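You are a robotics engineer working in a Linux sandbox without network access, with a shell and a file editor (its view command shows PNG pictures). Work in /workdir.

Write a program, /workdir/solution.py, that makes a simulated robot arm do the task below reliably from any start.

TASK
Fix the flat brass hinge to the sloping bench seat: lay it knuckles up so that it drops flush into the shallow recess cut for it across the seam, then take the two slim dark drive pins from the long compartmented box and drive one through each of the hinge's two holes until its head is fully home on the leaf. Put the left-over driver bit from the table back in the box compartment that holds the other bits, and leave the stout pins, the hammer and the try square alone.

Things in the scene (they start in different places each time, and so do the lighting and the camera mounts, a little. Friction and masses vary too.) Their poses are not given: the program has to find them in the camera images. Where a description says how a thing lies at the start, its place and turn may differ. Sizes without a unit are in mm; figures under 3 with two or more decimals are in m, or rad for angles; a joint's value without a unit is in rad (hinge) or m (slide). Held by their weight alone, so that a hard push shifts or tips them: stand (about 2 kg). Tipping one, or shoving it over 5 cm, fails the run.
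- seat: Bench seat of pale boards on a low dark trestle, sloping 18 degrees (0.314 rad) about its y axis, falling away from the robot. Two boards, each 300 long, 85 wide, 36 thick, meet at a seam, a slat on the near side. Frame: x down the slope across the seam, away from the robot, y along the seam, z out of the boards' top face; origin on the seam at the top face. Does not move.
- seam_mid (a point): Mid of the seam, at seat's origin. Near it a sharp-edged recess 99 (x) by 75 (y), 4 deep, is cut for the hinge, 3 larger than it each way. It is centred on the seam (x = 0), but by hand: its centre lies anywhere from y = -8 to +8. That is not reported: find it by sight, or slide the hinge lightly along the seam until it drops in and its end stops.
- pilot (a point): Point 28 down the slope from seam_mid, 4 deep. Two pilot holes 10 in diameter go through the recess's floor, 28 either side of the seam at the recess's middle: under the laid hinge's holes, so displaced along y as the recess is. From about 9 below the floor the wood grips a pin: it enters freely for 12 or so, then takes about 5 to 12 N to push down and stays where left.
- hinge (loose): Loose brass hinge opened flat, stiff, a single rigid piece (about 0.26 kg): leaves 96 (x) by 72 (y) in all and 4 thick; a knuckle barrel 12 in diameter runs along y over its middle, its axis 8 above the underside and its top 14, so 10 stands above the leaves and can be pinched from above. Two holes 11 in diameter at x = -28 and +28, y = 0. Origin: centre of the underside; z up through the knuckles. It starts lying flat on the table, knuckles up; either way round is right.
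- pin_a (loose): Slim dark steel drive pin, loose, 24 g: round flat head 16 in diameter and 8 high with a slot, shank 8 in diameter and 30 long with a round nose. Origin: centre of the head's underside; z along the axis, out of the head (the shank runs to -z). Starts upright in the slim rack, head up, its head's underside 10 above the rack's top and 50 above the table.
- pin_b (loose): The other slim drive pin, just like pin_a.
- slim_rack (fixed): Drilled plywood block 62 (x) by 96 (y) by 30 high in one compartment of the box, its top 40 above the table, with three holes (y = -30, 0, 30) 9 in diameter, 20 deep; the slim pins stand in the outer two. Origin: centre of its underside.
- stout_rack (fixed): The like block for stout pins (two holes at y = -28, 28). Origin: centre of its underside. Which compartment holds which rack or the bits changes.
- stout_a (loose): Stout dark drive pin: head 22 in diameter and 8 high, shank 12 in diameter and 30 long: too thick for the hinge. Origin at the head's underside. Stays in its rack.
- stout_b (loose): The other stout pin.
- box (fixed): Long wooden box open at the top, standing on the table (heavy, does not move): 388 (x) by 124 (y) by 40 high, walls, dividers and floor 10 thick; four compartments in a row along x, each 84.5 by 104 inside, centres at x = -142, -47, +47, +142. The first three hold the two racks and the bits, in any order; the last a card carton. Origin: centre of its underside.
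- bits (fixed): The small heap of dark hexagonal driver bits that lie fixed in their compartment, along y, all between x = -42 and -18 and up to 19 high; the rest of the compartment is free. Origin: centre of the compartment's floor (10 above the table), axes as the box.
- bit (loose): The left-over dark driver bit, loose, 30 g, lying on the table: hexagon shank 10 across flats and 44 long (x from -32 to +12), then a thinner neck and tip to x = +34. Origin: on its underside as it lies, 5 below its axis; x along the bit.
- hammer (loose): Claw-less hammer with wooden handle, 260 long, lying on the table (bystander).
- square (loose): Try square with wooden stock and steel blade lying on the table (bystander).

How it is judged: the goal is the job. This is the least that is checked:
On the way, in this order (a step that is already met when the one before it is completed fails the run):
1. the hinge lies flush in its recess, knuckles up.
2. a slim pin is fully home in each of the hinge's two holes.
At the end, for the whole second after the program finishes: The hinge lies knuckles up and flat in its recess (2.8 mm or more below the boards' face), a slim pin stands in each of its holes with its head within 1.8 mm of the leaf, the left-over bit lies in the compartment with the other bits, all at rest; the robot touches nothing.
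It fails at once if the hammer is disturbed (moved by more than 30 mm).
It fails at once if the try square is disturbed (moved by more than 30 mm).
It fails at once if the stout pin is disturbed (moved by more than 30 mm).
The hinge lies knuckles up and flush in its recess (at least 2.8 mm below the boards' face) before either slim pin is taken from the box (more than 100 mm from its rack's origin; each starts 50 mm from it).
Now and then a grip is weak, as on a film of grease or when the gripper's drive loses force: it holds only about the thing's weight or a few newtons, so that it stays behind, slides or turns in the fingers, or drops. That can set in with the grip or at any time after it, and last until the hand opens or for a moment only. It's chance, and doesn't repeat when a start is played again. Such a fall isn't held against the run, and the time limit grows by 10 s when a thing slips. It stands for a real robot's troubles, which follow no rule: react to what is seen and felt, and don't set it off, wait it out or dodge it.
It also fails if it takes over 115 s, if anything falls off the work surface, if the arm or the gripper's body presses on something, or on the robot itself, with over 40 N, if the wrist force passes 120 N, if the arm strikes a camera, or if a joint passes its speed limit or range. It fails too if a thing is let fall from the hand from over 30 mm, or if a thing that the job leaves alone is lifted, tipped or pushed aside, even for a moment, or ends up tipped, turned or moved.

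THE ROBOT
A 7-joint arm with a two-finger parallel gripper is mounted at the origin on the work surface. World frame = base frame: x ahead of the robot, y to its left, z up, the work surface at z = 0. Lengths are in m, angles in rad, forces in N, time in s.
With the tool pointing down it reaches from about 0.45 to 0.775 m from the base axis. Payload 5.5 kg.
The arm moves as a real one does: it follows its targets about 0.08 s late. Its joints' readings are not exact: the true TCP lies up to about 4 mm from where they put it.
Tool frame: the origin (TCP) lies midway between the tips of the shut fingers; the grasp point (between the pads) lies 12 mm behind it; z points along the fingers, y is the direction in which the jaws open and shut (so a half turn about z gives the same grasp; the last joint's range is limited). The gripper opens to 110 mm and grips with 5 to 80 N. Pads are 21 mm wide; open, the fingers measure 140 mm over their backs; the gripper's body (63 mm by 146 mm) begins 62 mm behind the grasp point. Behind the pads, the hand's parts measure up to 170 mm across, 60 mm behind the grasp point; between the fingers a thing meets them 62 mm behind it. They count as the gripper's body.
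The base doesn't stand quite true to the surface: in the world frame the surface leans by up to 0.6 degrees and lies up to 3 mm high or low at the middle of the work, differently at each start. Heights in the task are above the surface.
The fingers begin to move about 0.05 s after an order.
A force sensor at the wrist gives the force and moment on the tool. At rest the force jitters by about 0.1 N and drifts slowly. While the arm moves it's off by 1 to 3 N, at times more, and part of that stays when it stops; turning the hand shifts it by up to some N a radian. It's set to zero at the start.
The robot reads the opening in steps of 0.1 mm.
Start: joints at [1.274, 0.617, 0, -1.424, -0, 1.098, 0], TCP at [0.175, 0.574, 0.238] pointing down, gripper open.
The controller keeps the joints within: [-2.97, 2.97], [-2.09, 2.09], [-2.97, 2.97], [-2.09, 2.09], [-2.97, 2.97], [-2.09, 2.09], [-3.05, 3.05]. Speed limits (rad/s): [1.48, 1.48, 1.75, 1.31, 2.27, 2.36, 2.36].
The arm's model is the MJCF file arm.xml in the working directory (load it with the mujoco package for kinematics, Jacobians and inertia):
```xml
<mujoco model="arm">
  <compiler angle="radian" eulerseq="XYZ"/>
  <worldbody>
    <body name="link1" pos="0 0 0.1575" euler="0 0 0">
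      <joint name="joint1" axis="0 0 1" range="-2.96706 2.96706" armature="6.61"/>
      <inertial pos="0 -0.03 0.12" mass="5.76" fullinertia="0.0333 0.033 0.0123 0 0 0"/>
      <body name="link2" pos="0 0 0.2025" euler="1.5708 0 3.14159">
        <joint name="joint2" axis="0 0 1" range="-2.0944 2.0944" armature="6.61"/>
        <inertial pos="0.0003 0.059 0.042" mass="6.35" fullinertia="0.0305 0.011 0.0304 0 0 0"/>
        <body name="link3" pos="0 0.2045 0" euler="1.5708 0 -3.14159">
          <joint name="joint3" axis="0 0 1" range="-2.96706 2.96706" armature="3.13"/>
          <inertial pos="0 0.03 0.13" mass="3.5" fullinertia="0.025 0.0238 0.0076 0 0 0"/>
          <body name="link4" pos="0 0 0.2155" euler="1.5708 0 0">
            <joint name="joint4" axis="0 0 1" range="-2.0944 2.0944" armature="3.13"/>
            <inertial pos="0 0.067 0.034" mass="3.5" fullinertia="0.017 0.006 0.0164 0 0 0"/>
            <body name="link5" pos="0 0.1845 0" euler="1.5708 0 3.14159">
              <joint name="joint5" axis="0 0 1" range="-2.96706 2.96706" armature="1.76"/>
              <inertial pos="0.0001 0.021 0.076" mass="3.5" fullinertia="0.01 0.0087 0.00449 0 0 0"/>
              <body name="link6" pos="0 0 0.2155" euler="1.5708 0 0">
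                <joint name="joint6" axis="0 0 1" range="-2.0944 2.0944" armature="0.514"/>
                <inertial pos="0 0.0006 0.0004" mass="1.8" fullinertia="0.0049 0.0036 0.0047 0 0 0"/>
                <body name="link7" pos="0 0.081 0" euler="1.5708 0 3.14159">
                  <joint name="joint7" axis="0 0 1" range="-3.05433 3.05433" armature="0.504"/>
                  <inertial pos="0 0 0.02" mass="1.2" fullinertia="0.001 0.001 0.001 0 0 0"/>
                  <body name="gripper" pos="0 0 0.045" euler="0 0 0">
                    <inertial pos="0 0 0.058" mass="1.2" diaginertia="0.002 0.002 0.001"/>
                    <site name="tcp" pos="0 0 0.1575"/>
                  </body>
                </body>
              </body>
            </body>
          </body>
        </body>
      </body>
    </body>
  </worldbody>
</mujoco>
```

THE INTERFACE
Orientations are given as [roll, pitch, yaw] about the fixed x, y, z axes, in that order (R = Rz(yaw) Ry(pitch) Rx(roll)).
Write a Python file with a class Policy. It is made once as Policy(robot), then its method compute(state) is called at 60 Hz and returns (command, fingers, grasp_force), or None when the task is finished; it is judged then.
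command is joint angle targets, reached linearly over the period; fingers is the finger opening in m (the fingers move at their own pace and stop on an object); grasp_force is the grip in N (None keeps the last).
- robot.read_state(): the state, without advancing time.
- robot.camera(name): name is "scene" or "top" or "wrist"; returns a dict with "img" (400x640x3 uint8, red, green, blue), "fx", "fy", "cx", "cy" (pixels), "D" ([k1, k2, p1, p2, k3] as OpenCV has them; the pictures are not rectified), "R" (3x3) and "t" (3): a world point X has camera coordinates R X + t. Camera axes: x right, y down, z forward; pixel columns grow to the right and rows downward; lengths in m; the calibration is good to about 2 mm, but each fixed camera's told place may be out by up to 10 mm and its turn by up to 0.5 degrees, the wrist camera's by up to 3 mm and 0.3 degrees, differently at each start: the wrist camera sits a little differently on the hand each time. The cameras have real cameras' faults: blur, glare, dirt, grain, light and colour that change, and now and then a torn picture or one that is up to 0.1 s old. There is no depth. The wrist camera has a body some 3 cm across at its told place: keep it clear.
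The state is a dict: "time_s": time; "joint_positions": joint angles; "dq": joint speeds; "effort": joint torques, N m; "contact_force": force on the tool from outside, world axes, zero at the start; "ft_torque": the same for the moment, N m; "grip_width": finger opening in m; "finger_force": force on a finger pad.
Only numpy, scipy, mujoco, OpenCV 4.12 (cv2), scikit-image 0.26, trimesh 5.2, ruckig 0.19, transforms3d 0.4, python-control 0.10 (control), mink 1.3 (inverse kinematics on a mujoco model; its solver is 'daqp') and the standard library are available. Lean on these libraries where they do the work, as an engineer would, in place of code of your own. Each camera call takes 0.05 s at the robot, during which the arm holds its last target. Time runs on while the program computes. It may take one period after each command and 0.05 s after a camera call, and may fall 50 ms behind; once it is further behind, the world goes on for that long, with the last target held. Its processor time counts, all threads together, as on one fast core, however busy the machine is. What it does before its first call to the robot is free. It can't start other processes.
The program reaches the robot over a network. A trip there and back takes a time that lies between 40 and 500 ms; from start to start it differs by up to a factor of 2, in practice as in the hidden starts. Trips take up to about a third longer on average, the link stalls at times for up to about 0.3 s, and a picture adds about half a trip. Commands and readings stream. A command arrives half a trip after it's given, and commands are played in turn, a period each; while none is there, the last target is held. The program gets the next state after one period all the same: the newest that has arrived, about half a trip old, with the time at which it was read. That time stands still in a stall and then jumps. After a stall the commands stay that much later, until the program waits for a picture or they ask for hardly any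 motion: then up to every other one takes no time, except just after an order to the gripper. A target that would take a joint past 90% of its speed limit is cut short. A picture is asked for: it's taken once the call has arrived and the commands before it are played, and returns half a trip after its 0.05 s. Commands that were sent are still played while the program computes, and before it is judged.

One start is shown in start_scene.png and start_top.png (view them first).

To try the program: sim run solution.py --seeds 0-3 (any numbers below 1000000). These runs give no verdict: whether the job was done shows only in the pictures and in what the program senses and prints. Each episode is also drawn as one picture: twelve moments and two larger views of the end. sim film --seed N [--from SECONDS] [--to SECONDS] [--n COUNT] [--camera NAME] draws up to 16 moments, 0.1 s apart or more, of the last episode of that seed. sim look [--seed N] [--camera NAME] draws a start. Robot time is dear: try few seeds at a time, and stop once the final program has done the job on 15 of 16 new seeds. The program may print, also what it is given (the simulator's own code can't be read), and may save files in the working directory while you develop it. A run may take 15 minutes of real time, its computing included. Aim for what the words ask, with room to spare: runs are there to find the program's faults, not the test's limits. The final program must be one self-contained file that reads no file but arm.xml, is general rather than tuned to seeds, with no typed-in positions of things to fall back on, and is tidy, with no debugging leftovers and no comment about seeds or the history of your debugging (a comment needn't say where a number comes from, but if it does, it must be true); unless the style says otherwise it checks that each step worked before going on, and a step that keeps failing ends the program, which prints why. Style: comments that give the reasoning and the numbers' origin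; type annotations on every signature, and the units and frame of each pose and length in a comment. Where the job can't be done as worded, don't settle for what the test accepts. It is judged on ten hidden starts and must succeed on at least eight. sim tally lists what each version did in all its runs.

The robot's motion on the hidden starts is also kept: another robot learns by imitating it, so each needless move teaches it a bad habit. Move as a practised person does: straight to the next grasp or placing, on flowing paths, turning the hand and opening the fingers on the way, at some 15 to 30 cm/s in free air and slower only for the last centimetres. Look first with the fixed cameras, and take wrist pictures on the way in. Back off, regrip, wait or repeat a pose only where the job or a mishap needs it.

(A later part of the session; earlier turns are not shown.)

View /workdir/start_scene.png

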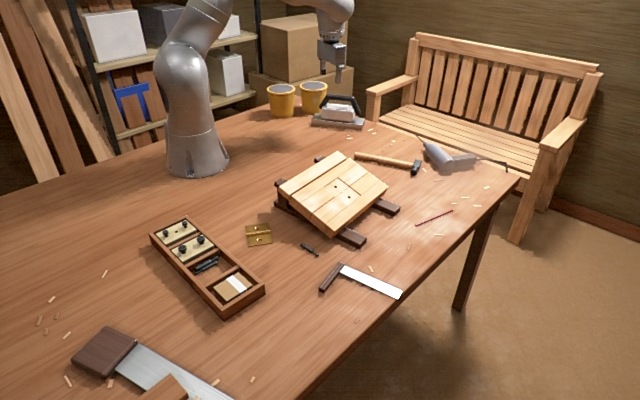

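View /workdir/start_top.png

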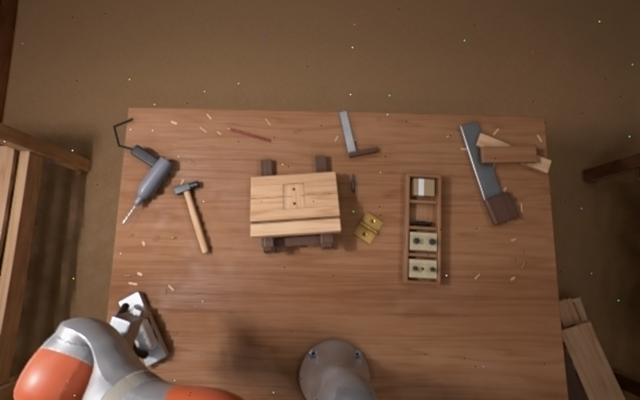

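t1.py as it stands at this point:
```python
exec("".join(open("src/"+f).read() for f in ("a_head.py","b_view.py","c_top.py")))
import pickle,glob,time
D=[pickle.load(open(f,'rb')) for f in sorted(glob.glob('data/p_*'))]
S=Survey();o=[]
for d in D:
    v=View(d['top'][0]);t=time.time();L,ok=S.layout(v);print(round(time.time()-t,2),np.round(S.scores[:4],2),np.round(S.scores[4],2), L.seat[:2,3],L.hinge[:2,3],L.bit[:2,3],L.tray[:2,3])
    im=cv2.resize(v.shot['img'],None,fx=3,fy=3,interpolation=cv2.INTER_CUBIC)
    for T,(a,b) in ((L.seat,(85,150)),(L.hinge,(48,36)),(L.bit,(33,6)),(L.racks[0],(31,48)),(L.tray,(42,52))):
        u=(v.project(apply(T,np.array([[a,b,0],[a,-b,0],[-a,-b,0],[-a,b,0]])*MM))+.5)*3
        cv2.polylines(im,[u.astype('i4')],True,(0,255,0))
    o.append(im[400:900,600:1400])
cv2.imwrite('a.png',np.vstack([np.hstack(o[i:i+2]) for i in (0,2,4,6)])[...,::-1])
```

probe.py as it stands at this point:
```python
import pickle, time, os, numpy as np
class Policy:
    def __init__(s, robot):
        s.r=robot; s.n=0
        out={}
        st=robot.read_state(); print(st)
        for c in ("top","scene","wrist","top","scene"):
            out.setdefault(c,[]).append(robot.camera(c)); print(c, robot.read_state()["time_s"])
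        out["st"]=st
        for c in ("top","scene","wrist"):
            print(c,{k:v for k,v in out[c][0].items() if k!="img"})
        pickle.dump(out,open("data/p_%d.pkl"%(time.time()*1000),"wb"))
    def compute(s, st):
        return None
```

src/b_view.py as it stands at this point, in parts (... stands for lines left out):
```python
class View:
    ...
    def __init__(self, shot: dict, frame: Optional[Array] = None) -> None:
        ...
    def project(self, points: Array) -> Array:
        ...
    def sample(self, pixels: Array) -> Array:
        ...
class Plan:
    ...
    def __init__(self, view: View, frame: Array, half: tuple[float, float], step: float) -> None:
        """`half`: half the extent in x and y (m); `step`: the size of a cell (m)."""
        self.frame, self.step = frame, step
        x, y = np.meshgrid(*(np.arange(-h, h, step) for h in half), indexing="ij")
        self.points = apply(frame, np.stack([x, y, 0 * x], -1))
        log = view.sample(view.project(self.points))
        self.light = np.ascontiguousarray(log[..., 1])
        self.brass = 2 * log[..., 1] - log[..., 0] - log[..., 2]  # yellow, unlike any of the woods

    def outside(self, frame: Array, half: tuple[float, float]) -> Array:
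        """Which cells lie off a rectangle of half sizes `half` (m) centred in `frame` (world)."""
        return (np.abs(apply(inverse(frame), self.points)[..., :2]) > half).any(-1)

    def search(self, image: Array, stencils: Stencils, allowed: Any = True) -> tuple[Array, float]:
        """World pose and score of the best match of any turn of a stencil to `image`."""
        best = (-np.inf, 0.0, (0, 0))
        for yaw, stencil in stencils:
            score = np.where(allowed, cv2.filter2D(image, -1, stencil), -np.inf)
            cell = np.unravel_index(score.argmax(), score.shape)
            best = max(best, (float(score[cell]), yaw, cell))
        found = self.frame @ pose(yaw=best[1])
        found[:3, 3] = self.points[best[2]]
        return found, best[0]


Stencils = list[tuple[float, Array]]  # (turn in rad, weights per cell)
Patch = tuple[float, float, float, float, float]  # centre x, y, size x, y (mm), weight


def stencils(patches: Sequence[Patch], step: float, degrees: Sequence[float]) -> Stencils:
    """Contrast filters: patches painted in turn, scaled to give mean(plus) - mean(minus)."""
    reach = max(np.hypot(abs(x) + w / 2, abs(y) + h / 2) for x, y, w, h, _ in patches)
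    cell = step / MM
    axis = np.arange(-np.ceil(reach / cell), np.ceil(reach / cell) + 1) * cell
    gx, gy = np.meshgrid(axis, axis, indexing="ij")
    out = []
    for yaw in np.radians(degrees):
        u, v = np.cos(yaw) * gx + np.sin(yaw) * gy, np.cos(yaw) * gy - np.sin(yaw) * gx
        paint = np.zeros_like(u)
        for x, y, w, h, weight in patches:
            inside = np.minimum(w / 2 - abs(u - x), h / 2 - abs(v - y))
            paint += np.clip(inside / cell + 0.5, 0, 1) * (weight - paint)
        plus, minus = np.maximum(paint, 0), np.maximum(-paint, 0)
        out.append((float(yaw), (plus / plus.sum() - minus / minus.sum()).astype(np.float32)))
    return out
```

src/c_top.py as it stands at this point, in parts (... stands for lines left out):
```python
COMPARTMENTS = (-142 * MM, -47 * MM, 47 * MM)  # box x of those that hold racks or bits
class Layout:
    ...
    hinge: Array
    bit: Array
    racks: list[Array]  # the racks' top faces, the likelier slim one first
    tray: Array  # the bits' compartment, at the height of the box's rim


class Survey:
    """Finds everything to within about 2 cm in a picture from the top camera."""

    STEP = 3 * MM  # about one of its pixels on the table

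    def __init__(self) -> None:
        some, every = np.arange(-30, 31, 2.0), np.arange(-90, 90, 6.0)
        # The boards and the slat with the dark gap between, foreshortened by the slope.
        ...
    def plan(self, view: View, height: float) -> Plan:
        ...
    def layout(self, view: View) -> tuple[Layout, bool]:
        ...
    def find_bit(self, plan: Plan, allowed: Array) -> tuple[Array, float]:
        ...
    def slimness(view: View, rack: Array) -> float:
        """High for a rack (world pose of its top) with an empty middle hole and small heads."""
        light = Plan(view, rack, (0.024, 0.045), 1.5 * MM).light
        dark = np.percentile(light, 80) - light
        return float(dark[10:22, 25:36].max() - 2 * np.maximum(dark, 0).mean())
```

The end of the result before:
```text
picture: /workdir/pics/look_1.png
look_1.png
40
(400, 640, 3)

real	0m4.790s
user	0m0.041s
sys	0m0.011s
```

```bash
cd /workdir; python - <<'E'
s=open('src/b_view.py').read()
i=s.index("    def search(self")
s=s[:i].rstrip()+'''


Patch = tuple[float, float, float, float, float]  # centre x, y, size x, y (mm), weight


class Pattern:
    """A flat pattern of light and dark, ready to be matched at several turns to a Plan."""

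    def __init__(self, tests: Sequence[Sequence[Patch]], degrees: Sequence[float],
                 shape: tuple[int, int], step: float) -> None:
        """Each test is patches painted in turn; it scores mean(plus) - mean(minus), and the worst
        test counts. `shape` (cells) and `step` (m) are those of the plans to be searched."""
        cell = step / MM
        gx, gy = np.meshgrid(*(np.fft.fftfreq(n) * n * cell for n in shape), indexing="ij")
        self.turns = []
        for yaw in np.radians(degrees):
            u, v = np.cos(yaw) * gx + np.sin(yaw) * gy, np.cos(yaw) * gy - np.sin(yaw) * gx
            spectra = []
            for patches in tests:
                paint = np.zeros_like(u)
                for x, y, w, h, weight in patches:
                    inside = np.minimum(w / 2 - abs(u - x), h / 2 - abs(v - y))
                    paint += np.clip(inside / cell + 0.5, 0, 1) * (weight - paint)
                plus, minus = np.maximum(paint, 0), np.maximum(-paint, 0)
                spectra.append(cv2.dft((plus / plus.sum() - minus / minus.sum()).astype(np.float32)))
            self.turns.append((float(yaw), spectra))

    def find(self, plan: Plan, image: Array, allowed: Array) -> tuple[Array, float]:
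        """World pose and score of the best match to `image` among the `allowed` cells of `plan`."""
        spectrum, mask = cv2.dft(image), allowed.astype(np.uint8)
        best = (-np.inf, 0.0, (0, 0))
        for yaw, spectra in self.turns:
            scores = [cv2.idft(cv2.mulSpectrums(spectrum, s, 0, conjB=True),
                               flags=cv2.DFT_SCALE | cv2.DFT_REAL_OUTPUT) for s in spectra]
            _, score, _, cell = cv2.minMaxLoc(np.min(scores, 0), mask)
            best = max(best, (score, yaw, cell[::-1]))
        found = plan.frame @ pose(yaw=best[1])
        found[:3, 3] = plan.points[best[2]]
        return found, best[0]


'''
s=s.replace("np.arange(-h, h, step) for h in half","np.arange(-h, h - step / 2, step) for h in half")
s=s.replace("        self.brass =","        self.red = np.ascontiguousarray(log[..., 0])\n        self.brass =")
open('src/b_view.py','w').write(s)
E
cat > src/c_top.py <<'E'
COMPARTMENTS = (-142, -47, 47)  # mm, box x of those that hold the racks and the bits


@dataclass
class Layout:
    """Where things are: world poses (m), with the axes that the task gives."""
    seat: Array  # on the seam
    hinge: Array
    bit: Array
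    box: Array  # this and the following: centres at the height of the rim, 40 mm above the table
    racks: list[Array]  # the likelier slim one first
    tray: Array  # the bits' compartment


class Survey:
    """Finds everything to within about 2 cm in a picture from the top camera."""

    STEP = 3.75 * MM  # about one of its pixels on the table
    HALF = (0.3, 0.6)  # m, half the searched area, which covers the arm's reach ahead of it

    def __init__(self) -> None:
        grid = (tuple(round(2 * h / self.STEP) for h in self.HALF), self.STEP)
        # The boards and the slat with the dark gap between, foreshortened by the slope.
        self.seat = Pattern([[(-25, 0, 240, 330, -1), (-25, 0, 210, 300, 0.2), (-25, 0, 170, 260, 0),
                              (-85, 0, 8, 300, -2)]], np.arange(-30, 31, 2), *grid)
        self.hinge = Pattern([[(0, 0, 120, 96, -1), (0, 0, 96, 72, 1)]], np.arange(-90, 90, 15), *grid)
        # Darker than each side and each end: shadows and the tools are longer, wider or one-sided.
        around = [(0, 13, 60, 10, 1), (0, -13, 60, 10, 1), (42, 0, 10, 10, 1), (-42, 0, 10, 10, 1)]
        self.bit = Pattern([[(0, 0, 56, 8, -1), side] for side in around], np.arange(-90, 90, 10), *grid)
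        # Pale racks and carton, each in a dark gap; one pattern for each place of the bits.
        self.boxes = []
        for tray in COMPARTMENTS:
            patches = [(142, 0, 84, 104, -1), (142, 0, 62, 80, 1),
                       (tray, 0, 84, 104, -0.3), (tray - 30, 0, 22, 70, -2)]
            for x in set(COMPARTMENTS) - {tray}:
                patches += [(x, 0, 84, 104, -1), (x, 0, 62, 96, 1),
                            (x, -29, 18, 18, -2), (x, 29, 18, 18, -2)]
            self.boxes.append(Pattern([patches], np.arange(-20, 21, 2), *grid))

    def plan(self, view: View, height: float) -> tuple[Plan, Array]:
        """The area at `height` (m) above the table, and which of its cells are near enough to reach."""
        plan = Plan(view, pose((0.6, 0, height)), self.HALF, self.STEP)
        reach = np.hypot(plan.points[..., 0], plan.points[..., 1])
        return plan, (reach > 0.38) & (reach < 0.83) & (plan.points[..., 0] > 0.35)

    def layout(self, view: View) -> Optional[Layout]:
        """The layout, or None unless every thing stands out clearly."""
        plan, near = self.plan(view, SEAT_HEIGHT)
        seat, seat_score = self.seat.find(plan, plan.light, near)
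        seat = seat @ pose(pitch=SLOPE)

        plan, near = self.plan(view, 40 * MM)
        near &= plan.outside(seat, (0.15, 0.2))
        matches = [pattern.find(plan, plan.light, near) for pattern in self.boxes]
        which = int(np.argmax([score for _, score in matches]))
        box, box_score = matches[which]
        racks = [box @ pose((x * MM, 0, 0)) for x in COMPARTMENTS]
        tray = racks.pop(which)
        racks.sort(key=lambda rack: -self.slimness(view, rack))

        plan, near = self.plan(view, 5 * MM)
        near &= plan.outside(box, (0.2, 0.07)) & plan.outside(seat, (0.19, 0.16))
        hinge, hinge_score = self.hinge.find(plan, plan.brass, near)
        bit, bit_score = self.bit.find(plan, plan.red, near & plan.outside(hinge, (0.048, 0.036)))
        self.scores = (seat_score, box_score, hinge_score, bit_score, [self.slimness(view, r) for r in racks]) #DBG
        if min(seat_score, box_score, 2 * hinge_score, bit_score) < 0.15:
            return None
        return Layout(seat, hinge, bit, box, racks, tray)

    @staticmethod
    def slimness(view: View, rack: Array) -> float:
        """High for a rack (world pose of its top) with an empty middle hole and small heads."""
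        light = Plan(view, rack, (0.024, 0.045), 1.5 * MM).light
        dark = np.percentile(light, 80) - light
        return float(dark[10:22, 25:36].max() - 2 * np.maximum(dark, 0).mean())


E
cat > t1.py <<'E'
exec("".join(open("src/"+f).read() for f in ("a_head.py","b_view.py","c_top.py")))
import pickle,glob,time
D=[pickle.load(open(f,'rb'))['top'][0] for f in sorted(glob.glob('data/p_*'))]
D+=[dict(D[0],img=cv2.imread('pics/look_%d.png'%i)[...,::-1].copy()) for i in range(1,41)]
t=time.time();S=Survey();o=[];print(time.time()-t)
for k,d in enumerate(D):
    v=View(d);t=time.time();L=S.layout(v)
    if L is None: print(k,S.scores);continue
    si=inverse(L.seat@pose(pitch=-SLOPE))
    print(k+2,round(time.time()-t,2),np.round(S.scores[:4],2),np.round(S.scores[4],2), *[(np.round(T[:2,3]*1000).astype(int).tolist(),round(np.degrees(yaw_of(T)))) for T in (L.seat,si@L.hinge,si@L.bit,L.box)])
    im=cv2.resize(v.shot['img'],None,fx=1.5,fy=1.5,interpolation=cv2.INTER_CUBIC)
    for T,(a,b) in ((L.seat,(85,150)),(L.hinge,(48,36)),(L.bit,(40,12)),(L.racks[0],(31,48)),(L.tray,(22,32))):
        u=(v.project(apply(T,np.array([[a,b,0],[a,-b,0],[-a,-b,0],[-a,b,0]])*MM))+.5)*1.5
        cv2.polylines(im,[u.astype('i4')],True,(0,255,0))
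    o.append(im[200:450,330:730])
o+=[o[0]*0]*(50-len(o))
cv2.imwrite('a.png',np.vstack([np.hstack(o[i:i+5]) for i in range(5,50,5)])[...,::-1])
E
python t1.py
```

View /workdir/a.png

```text
1.3652582168579102
2 0.21 [0.64 0.74 0.2  0.53] [ 0.44 -0.23] ([521, 255], -10) ([97, -375], -5) ([193, -297], -20) ([570, -281], -2)
3 0.18 [0.39 0.73 0.2  0.36] [ 0.47 -0.14] ([559, 221], 6) ([-90, -353], -36) ([46, -352], 44) ([514, -292], 4)
4 0.18 [0.72 0.82 0.19 0.61] [ 0.42 -0.14] ([574, 266], 2) ([-117, -341], -17) ([-42, 189], -12) ([559, -319], 2)
5 0.17 [0.57 0.75 0.19 0.47] [ 0.32 -0.41] ([622, 214], -4) ([-76, -314], 19) ([37, -313], 14) ([589, -255], -2)
6 0.19 [0.47 0.78 0.23 0.49] [ 0.44 -0.23] ([626, 188], 2) ([-154, -314], -17) ([-30, 309], -72) ([566, -300], 0)
7 0.18 [0.6  0.83 0.21 0.45] [ 0.22 -0.27] ([619, 173], -10) ([-54, -318], 10) ([112, -334], -40) ([514, -345], 4)
8 0.18 [0.45 0.83 0.22 0.47] [ 0.08 -0.2 ] ([611, 214], 12) ([-127, -257], -42) ([16, -283], -72) ([532, -330], -2)
9 0.19 [0.47 0.76 0.23 0.42] [ 0.42 -0.13] ([622, 165], -4) ([-84, -299], -41) ([-1, -207], -16) ([555, -326], 0)
10 0.14 [0.5  0.72 0.23 0.47] [ 0.35 -0.19] ([502, 161], 2) ([-9, -259], 13) ([151, -302], -32) ([566, -379], 8)
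11 0.16 [0.35 0.47 0.1  0.25] [ 0.24 -0.13] ([529, 120], -6) ([-50, -205], 6) ([67, 365], -64) ([487, -322], 2)
12 0.17 [0.66 0.9  0.19 0.54] [ 0.17 -0.43] ([626, 124], -4) ([-79, -212], 4) ([76, -179], 54) ([521, -394], 4)
13 0.16 [0.54 0.72 0.21 0.45] [ 0.25 -0.23] ([540, 180], -8) ([-54, -292], 38) ([141, -279], 58) ([525, -379], 6)
14 0.17 [0.6  0.72 0.19 0.34] [ 0.17 -0.12] ([544, 173], 4) ([-37, -366], 11) ([2, 349], -74) ([495, -394], 2)
15 0.18 [0.63 0.77 0.19 0.56] [ 0.27 -0.18] ([559, 225], 4) ([-168, -357], -49) ([-7, -315], 26) ([514, -345], 6)
16 0.16 [0.66 0.76 0.23 0.6 ] [ 0.11 -0.13] ([525, 146], 4) ([-69, -239], 26) ([16, -309], 26) ([495, -322], 4)
17 0.14 [0.5  0.61 0.17 0.48] [ 0.28 -0.11] ([551, 184], -8) ([14, -286], -37) ([-24, 281], 28) ([487, -322], -2)
18 0.14 [0.53 0.74 0.19 0.41] [ 0.34 -0.17] ([544, 139], 12) ([-73, -218], -27) ([66, -286], -52) ([592, -289], 0)
19 0.15 [0.41 0.73 0.2  0.5 ] [ 0.37 -0.06] ([585, 210], -4) ([-147, -319], 19) ([24, -295], -26) ([551, -270], 4)
20 0.15 [0.49 0.69 0.21 0.48] [ 0.39 -0.01] ([510, 150], -2) ([-3, -248], 17) ([38, 305], -68) ([510, -345], 0)
21 0.15 [0.47 0.76 0.22 0.45] [ 0.14 -0.38] ([592, 184], 2) ([-75, -331], 13) ([-121, 282], -22) ([529, -311], 2)
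22 0.15 [0.38 0.73 0.24 0.4 ] [ 0.13 -0.26] ([510, 214], 0) ([11, -304], 15) ([-64, 233], 0) ([547, -322], 2)
23 0.12 [0.48 0.64 0.2  0.51] [ 0.18 -0.08] ([536, 135], 4) ([-44, -253], -4) ([24, 344], -54) ([514, -345], 0)
24 0.1 [0.53 0.8  0.22 0.7 ] [ 0.31 -0.21] ([514, 188], 2) ([10, -252], 28) ([57, 336], 8) ([525, -300], 4)
25 0.1 [0.57 0.73 0.2  0.42] [ 0.23 -0.11] ([585, 150], -10) ([-6, -313], -5) ([-69, 350], -10) ([540, -319], 2)
26 0.1 [0.6  0.75 0.21 0.54] [ 0.19 -0.1 ] ([566, 161], 6) ([-132, -254], 9) ([26, 359], 4) ([484, -364], -2)
27 0.11 [0.41 0.71 0.24 0.39] [ 0.42 -0.3 ] ([589, 135], 10) ([-142, -310], 5) ([58, 329], 10) ([547, -349], 4)
28 0.11 [0.49 0.8  0.21 0.5 ] [ 0.41 -0.05] ([559, 240], -10) ([24, -350], 40) ([114, -406], 70) ([559, -349], 4)
29 0.12 [0.51 0.68 0.19 0.49] [ 0.41 -0.19] ([547, 195], -6) ([-9, -340], 21) ([-28, 306], -44) ([476, -375], 2)
30 0.18 [0.63 0.78 0.24 0.48] [ 0.21 -0.22] ([577, 135], 8) ([-79, -296], -23) ([36, 336], 72) ([525, -364], 2)
31 0.13 [0.67 0.74 0.19 0.5 ] [ 0.46 -0.16] ([472, 191], 6) ([-74, -271], 24) ([101, 242], -66) ([487, -352], 2)
32 0.14 [0.41 0.6  0.19 0.45] [ 0.25 -0.26] ([532, 161], 4) ([-85, -355], -19) ([123, -230], 66) ([506, -394], 2)
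33 0.13 [0.47 0.73 0.19 0.53] [ 0.63 -0.21] ([622, 203], 0) ([-97, -334], 15) ([11, -420], -40) ([514, -397], 0)
34 0.19 [0.43 0.81 0.19 0.47] [ 0.43 -0.27] ([615, 113], 0) ([-150, -281], -15) ([-26, -236], -10) ([502, -345], 6)
35 0.17 [0.51 0.72 0.22 0.48] [ 0.18 -0.16] ([506, 143], -8) ([66, -252], 23) ([-29, 341], -62) ([491, -382], 6)
36 0.18 [0.61 0.72 0.2  0.4 ] [ 0.47 -0.08] ([566, 195], 4) ([-99, -294], -34) ([56, 368], -54) ([495, -345], -2)
37 0.18 [0.45 0.68 0.1  0.39] [ 0.44 -0.26] ([540, 101], 0) ([-64, -214], 30) ([-19, 386], 0) ([544, -356], 0)
38 0.17 [0.65 0.87 0.22 0.54] [ 0.15 -0.25] ([491, 169], 10) ([-66, -247], -40) ([57, -322], -70) ([544, -296], 2)
39 0.16 [0.34 0.63 0.15 0.43] [ 0.24 -0.08] ([566, 180], 2) ([-174, -249], 58) ([78, 290], -62) ([544, -315], 2)
40 0.16 [0.47 0.63 0.22 0.48] [ 0.25 -0.33] ([592, 248], 6) ([-147, -358], -21) ([66, -309], -46) ([517, -360], 4)
41 0.16 [0.49 0.72 0.16 0.45] [ 0.27 -0.15] ([532, 154], 10) ([-128, -206], 20) ([-78, 379], 0) ([600, -285], 4)
42 0.17 [0.61 0.82 0.18 0.45] [ 0.38 -0.11] ([536, 188], -10) ([2, -293], -5) ([-230, 249], 10) ([502, -319], 0)
43 0.16 [0.68 0.81 0.21 0.56] [ 0.18 -0.22] ([484, 150], 2) ([-50, -246], 13) ([147, 340], -72) ([536, -349], 0)
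44 0.18 [0.47 0.64 0.16 0.52] [ 0.44 -0.17] ([574, 195], -8) ([-49, -272], 23) ([77, -277], -22) ([499, -379], 2)
45 0.19 [0.45 0.77 0.18 0.48] [ 0.09 -0.25] ([604, 225], 0) ([-60, -345], 15) ([79, -356], -30) ([581, -352], 2)
46 0.19 [0.67 0.79 0.19 0.47] [ 0.41 -0.11] ([502, 158], 12) ([-140, -189], -12) ([113, 313], -82) ([506, -311], 4)
47 0.2 [0.47 0.8  0.19 0.48] [ 0.24 -0.1 ] ([510, 229], 12) ([-59, -313], 18) ([55, -391], -22) ([510, -266], 0)
48 0.15 [0.42 0.78 0.18 0.39] [ 0.5  -0.11] ([525, 150], 2) ([-35, -370], -32) ([71, 316], 18) ([559, -379], -2)
49 0.11 [0.62 0.84 0.23 0.54] [ 0.39 -0.13] ([551, 116], 6) ([-60, -318], -6) ([89, -232], 44) ([529, -367], 0)
```

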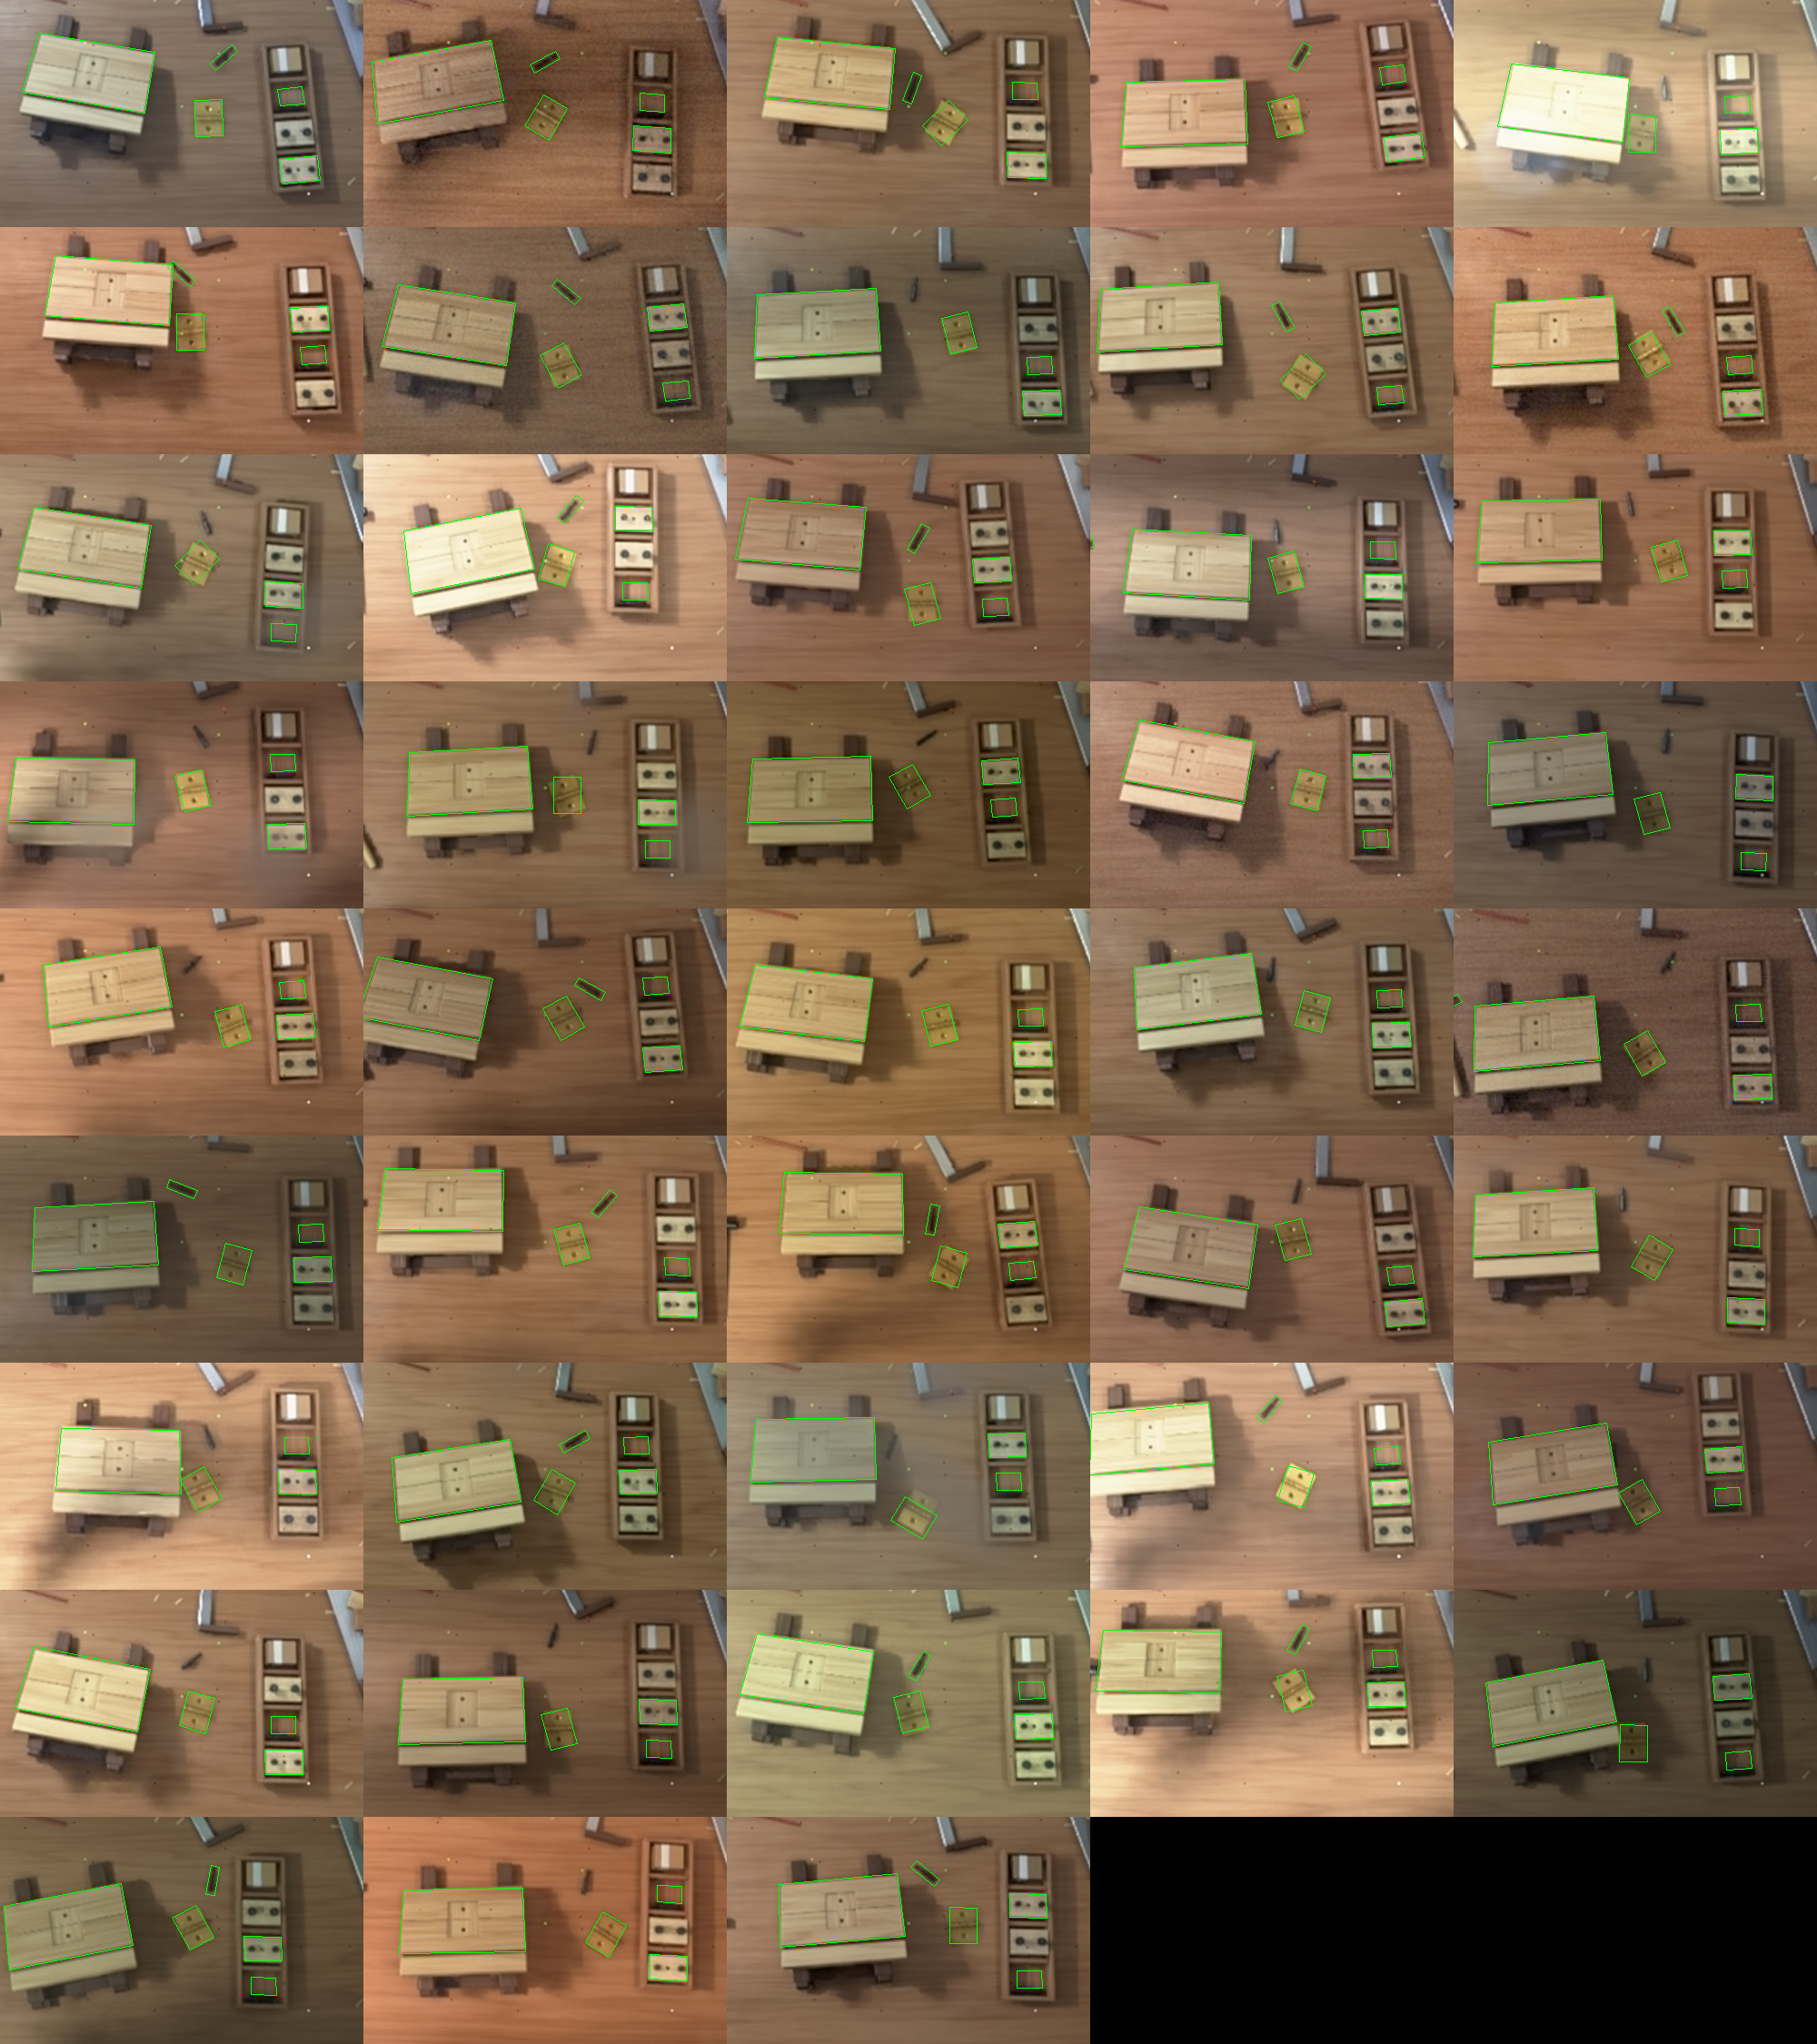

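```bash
cd /workdir; python - <<'E'
s=open('src/c_top.py').read()
s=s.replace('''        bit, bit_score = self.bit.find(plan, plan.red, near & plan.outside(hinge, (0.048, 0.036)))
''','''        # Seen from so far, the hammer's head passes for a bit; the seat stands between the two.
        box_side = np.sign(apply(inverse(seat), box[:3, 3])[1])
        near &= box_side * apply(inverse(seat), plan.points)[..., 1] > 0
        bit, bit_score = self.bit.find(plan, plan.red, near & plan.outside(hinge, (0.048, 0.036)))
''')
open('src/c_top.py','w').write(s)
E
cat > src/e_arm.py <<'E'
SPEED_LIMITS = np.array([1.48, 1.48, 1.75, 1.31, 2.27, 2.36, 2.36])  # rad/s
CRUISE = 0.28  # m/s in free air
CAREFUL = 0.07  # m/s for the last centimetres
DOWN = pose(roll=np.pi)  # the tool pointing into a frame's x-y plane, its x along the frame's x

Leg = tuple[Array, float]  # TCP pose to head for (world, m), speed on the way there (m/s)


class Failure(Exception):
    """The job cannot go on; the message says why."""


class Arm:
    """Kinematics and path planning."""

    def __init__(self) -> None:
        model = mujoco.MjModel.from_xml_path("arm.xml")
        self.config = mink.Configuration(model)
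        self.reach = mink.FrameTask("tcp", "site", position_cost=1.0, orientation_cost=0.3)
        # The spare freedom is used to keep the elbow upright (joint 3 at zero).
        self.elbow = mink.PostureTask(model, cost=[0, 0, 0.05, 0, 0, 0, 0])
        self.elbow.set_target(np.zeros(7))

    def forward(self, q: Array) -> Array:
        """TCP pose (world, m) at joint angles `q` (rad)."""
        self.config.update(q)
        return self.config.get_transform_frame_to_world("tcp", "site").as_matrix()

    def solve(self, tcp: Array, q: Array) -> Array:
        """Joint angles (rad) near `q` for a TCP pose (world, m), or as close to it as the arm gets."""
        self.reach.set_target(mink.SE3.from_matrix(tcp))
        for _ in range(8):
            self.config.update(q)
            step = mink.solve_ik(self.config, [self.reach, self.elbow], 1.0, "daqp", damping=1e-6, limits=[])
            q = q + step / max(1.0, np.abs(step).max() / 0.3)
            q[3] = min(q[3], -0.2)  # short of the straight elbow, where joint speeds blow up
            q = np.clip(q, -self.config.model.jnt_range[:, 1] + 0.04, self.config.model.jnt_range[:, 1] - 0.04)
            if np.abs(step).max() < 3e-3:  # what a Newton step this small leaves is under 0.01 mm
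                break
        return q

    @staticmethod
    def coordinates(tcp: Array) -> Array:
        """Place (m), tilt from the vertical (rotation vector x, y) and yaw (rad) of a TCP pose, in
        the world. The yaw is unwrapped so that going from one to another keeps joint 7 in range."""
        up = -tcp[:3, 2]
        tilt = np.cross([0, 0, 1], up) / np.sinc(np.arccos(min(up[2], 1.0)) / np.pi)
        yaw = yaw_of(Rotation.from_rotvec(-tilt).as_matrix() @ tcp[:3, :3])
        bearing = np.arctan2(tcp[1, 3], tcp[0, 3])
        return np.r_[tcp[:3, 3], tilt[:2], bearing + (yaw - bearing) % (2 * np.pi)]

    @staticmethod
    def spin(tcp: Array) -> float:
        """Roughly the angle (rad) that joint 7 needs for a TCP pose (world)."""
        return float(np.arctan2(tcp[1, 3], tcp[0, 3]) + np.pi - Arm.coordinates(tcp)[5])

    def path(self, q: Array, legs: Sequence[Leg], blend: float) -> Array:
        """Joint targets (rad), one a period, from rest at `q` to rest at the end of the legs.
        Corners are rounded over up to `blend` (m) either side."""
        corners = np.array([self.coordinates(t) for t in [self.forward(q)] + [t for t, _ in legs]])
        lengths = np.linalg.norm(np.diff(corners[:, :3], axis=0), axis=1) + 1e-9
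        nodes, speeds = [corners[0]], []
        for i, (_, speed) in enumerate(legs):
            a, b, last = corners[i], corners[i + 1], i == len(legs) - 1
            end = b if last else b + (a - b) * min(0.5, blend / lengths[i])
            gap = end - nodes[-1]
            count = 1 + int(max(np.linalg.norm(gap[:3]) / 0.02, np.linalg.norm(gap[3:]) / 0.15))
            nodes += list(np.linspace(nodes[-1], end, count + 1)[1:])
            speeds += [speed] * count
            if not last:  # a quadratic Bezier curve round the corner
                out = b + (corners[i + 2] - b) * min(0.5, blend / lengths[i + 1])
                for s in np.linspace(0, 1, 5)[1:]:
                    nodes.append((1 - s) ** 2 * end + 2 * s * (1 - s) * b + s * s * out)
                    speeds.append(speed if s <= 0.5 else legs[i + 1][1])
        joints = [q]
        for node in nodes[1:]:
            tcp = pose(node[:3], node[5]) @ DOWN
            tcp[:3, :3] = Rotation.from_rotvec([*node[3:5], 0]).as_matrix() @ tcp[:3, :3]
            joints.append(self.solve(tcp, joints[-1]))
        if np.linalg.norm(self.forward(joints[-1])[:3, 3] - corners[-1, :3]) > 15 * MM:
            raise Failure("a pose is out of the arm's reach")
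        # Each piece takes as long as its speed or 70% of the joints' speed limits demand.
        spans = np.maximum(np.linalg.norm(np.diff(np.array(nodes)[:, :3], axis=0), axis=1) / speeds,
                           (np.abs(np.diff(joints, axis=0)) / (0.7 * SPEED_LIMITS)).max(1))
        times = np.r_[0, np.cumsum(spans + 1e-6)]
        # A moving average with a Hann window turns every change of speed into a gentle ramp.
        width = int(np.interp(max(speeds) * min(1.0, times[-1] / 0.3), [0.02, CRUISE], [10, 28]))
        window = np.hanning(width + 2)[1:-1]
        ticks = np.arange(2 - width, np.ceil(times[-1] / DT) + width) * DT
        return np.stack([np.convolve(np.interp(ticks, times, j), window / window.sum(), "valid")
                         for j in np.array(joints).T], 1)


E
cat > src/probe2.py <<'E'
import pickle,time
class Policy:
    def __init__(s,robot):
        s.arm=Arm(); s.sv=Survey(); s.r=robot; s.st=robot.read_state(); s.q=s.st['joint_positions'].copy(); s.w=.11; s.g=s.run(); s.out={'log':[]}
    def compute(s,st):
        s.st=st; c=next(s.g,None)
        if c is None: pickle.dump(s.out,open('data/w_%d.pkl'%(time.time()*1000),'wb'))
        else: s.out['log'].append((st,c))
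        return c
    def go(s,legs):
        t=time.process_time();P=s.arm.path(s.q,legs,.06);print('plan',time.process_time()-t,len(P)/60)
        for q in P: s.q=q; yield q,s.w,40
    def shot(s,n,g):
        for i in range(8): yield s.q,s.w,40
        s.out[n]=dict(shot=s.r.camera('wrist'),q=s.q,st=s.r.read_state(),guess=g)
    def run(s):
        top=s.r.camera('top'); s.out['top']=top; L=s.sv.layout(View(top))
        h=L.seat@pose((0,0,.10),np.pi/2)@DOWN
        yield from s.go([(h,CRUISE)]); yield from s.shot('seat',L.seat)
        s.w=.03
        h2=L.hinge@pose((0,0,.1),np.pi/2)@DOWN
        yield from s.go([(shifted(h2,(0,0,.13)),CRUISE),(h2,CRUISE)]); yield from s.shot('hinge',L.hinge)
        h3=L.bit@pose((0,0,.14),np.pi)@DOWN
        yield from s.go([(shifted(h2,(0,0,.1)),CRUISE),(shifted(h3,(0,0,.06)),CRUISE),(h3,CRUISE)]); yield from s.shot('bit',L.bit)
        h4=L.racks[0]@pose((0,.03,.08),np.pi)@DOWN
        yield from s.go([(shifted(h3,(0,0,.05)),CRUISE),(h4,CRUISE)]); yield from s.shot('rack',L.racks[0])
        h5=L.tray@pose((0.012,0,.08),np.pi/2)@DOWN
        yield from s.go([(h5,CRUISE)]); yield from s.shot('tray',L.tray)
E
cat src/{a_head,b_view,c_top,e_arm,probe2}.py > probe.py; sim run probe.py --seeds 10-13
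cat > v3.py <<'E'
import pickle,glob,cv2,numpy as np
D=[pickle.load(open(f,'rb')) for f in sorted(glob.glob('data/w_*'))]
cv2.imwrite('a.png',np.vstack([np.hstack([d[k]['shot']['img'] for d in D[:3]]) for k in ('seat','hinge','bit','rack','tray')])[...,::-1])
E
python v3.py
```

View /workdir/a.png

```text
seed 10: ran (13.83 s, 0.09 s of it while the program computed)
  peaks (forces smoothed over 0.04 s; joint_speed as a share of its limit): {'wrist_N': 6.8, 'joint_speed': 0.7}
  printed:
    plan 0.028004353000000037 2.3833333333333333
    plan 0.014244114000000252 1.7666666666666666
    plan 0.01692657600000036 1.55
    plan 0.009113458999999935 1.8
    plan 0.006695287999999966 1.5
seed 11: ran (13.54 s, 0.06 s of it while the program computed)
  peaks (forces smoothed over 0.04 s; joint_speed as a share of its limit): {'wrist_N': 4.61, 'joint_speed': 0.7}
  printed:
    plan 0.020290114999999886 2.5166666666666666
    plan 0.014285307000000191 1.6333333333333333
    plan 0.012003192999999968 2.066666666666667
    plan 0.012699621999999966 1.3666666666666667
    plan 0.003826555000000287 1.45
seed 12: ran (14.7 s, 0.07 s of it while the program computed)
  peaks (forces smoothed over 0.04 s; joint_speed as a share of its limit): {'wrist_N': 6.54, 'joint_speed': 0.7}
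  printed:
    plan 0.025673848999999915 2.85
    plan 0.012378169999999855 1.8833333333333333
    plan 0.012587009000000204 2.1
    plan 0.011576774999999984 1.75
    plan 0.0035973079999997992 1.3333333333333333
seed 13: ran (12.92 s, 0.05 s of it while the program computed)
  peaks (forces smoothed over 0.04 s; joint_speed as a share of its limit): {'wrist_N': 4.67, 'joint_speed': 0.7}
  printed:
    plan 0.019898525999999972 2.466666666666667
    plan 0.015778280000000144 1.95
    plan 0.014464456000000236 2.1333333333333333
    plan 0.00841489200000023 1.4666666666666666
    plan 0.004423854000000116 1.2666666666666666
seed 10 drawn, picture: /workdir/pics/film_12_10.png
seed 11 drawn, picture: /workdir/pics/film_12_11.png
seed 12 drawn, picture: /workdir/pics/film_12_12.png
seed 13 drawn, picture: /workdir/pics/film_12_13.png
4 run
```

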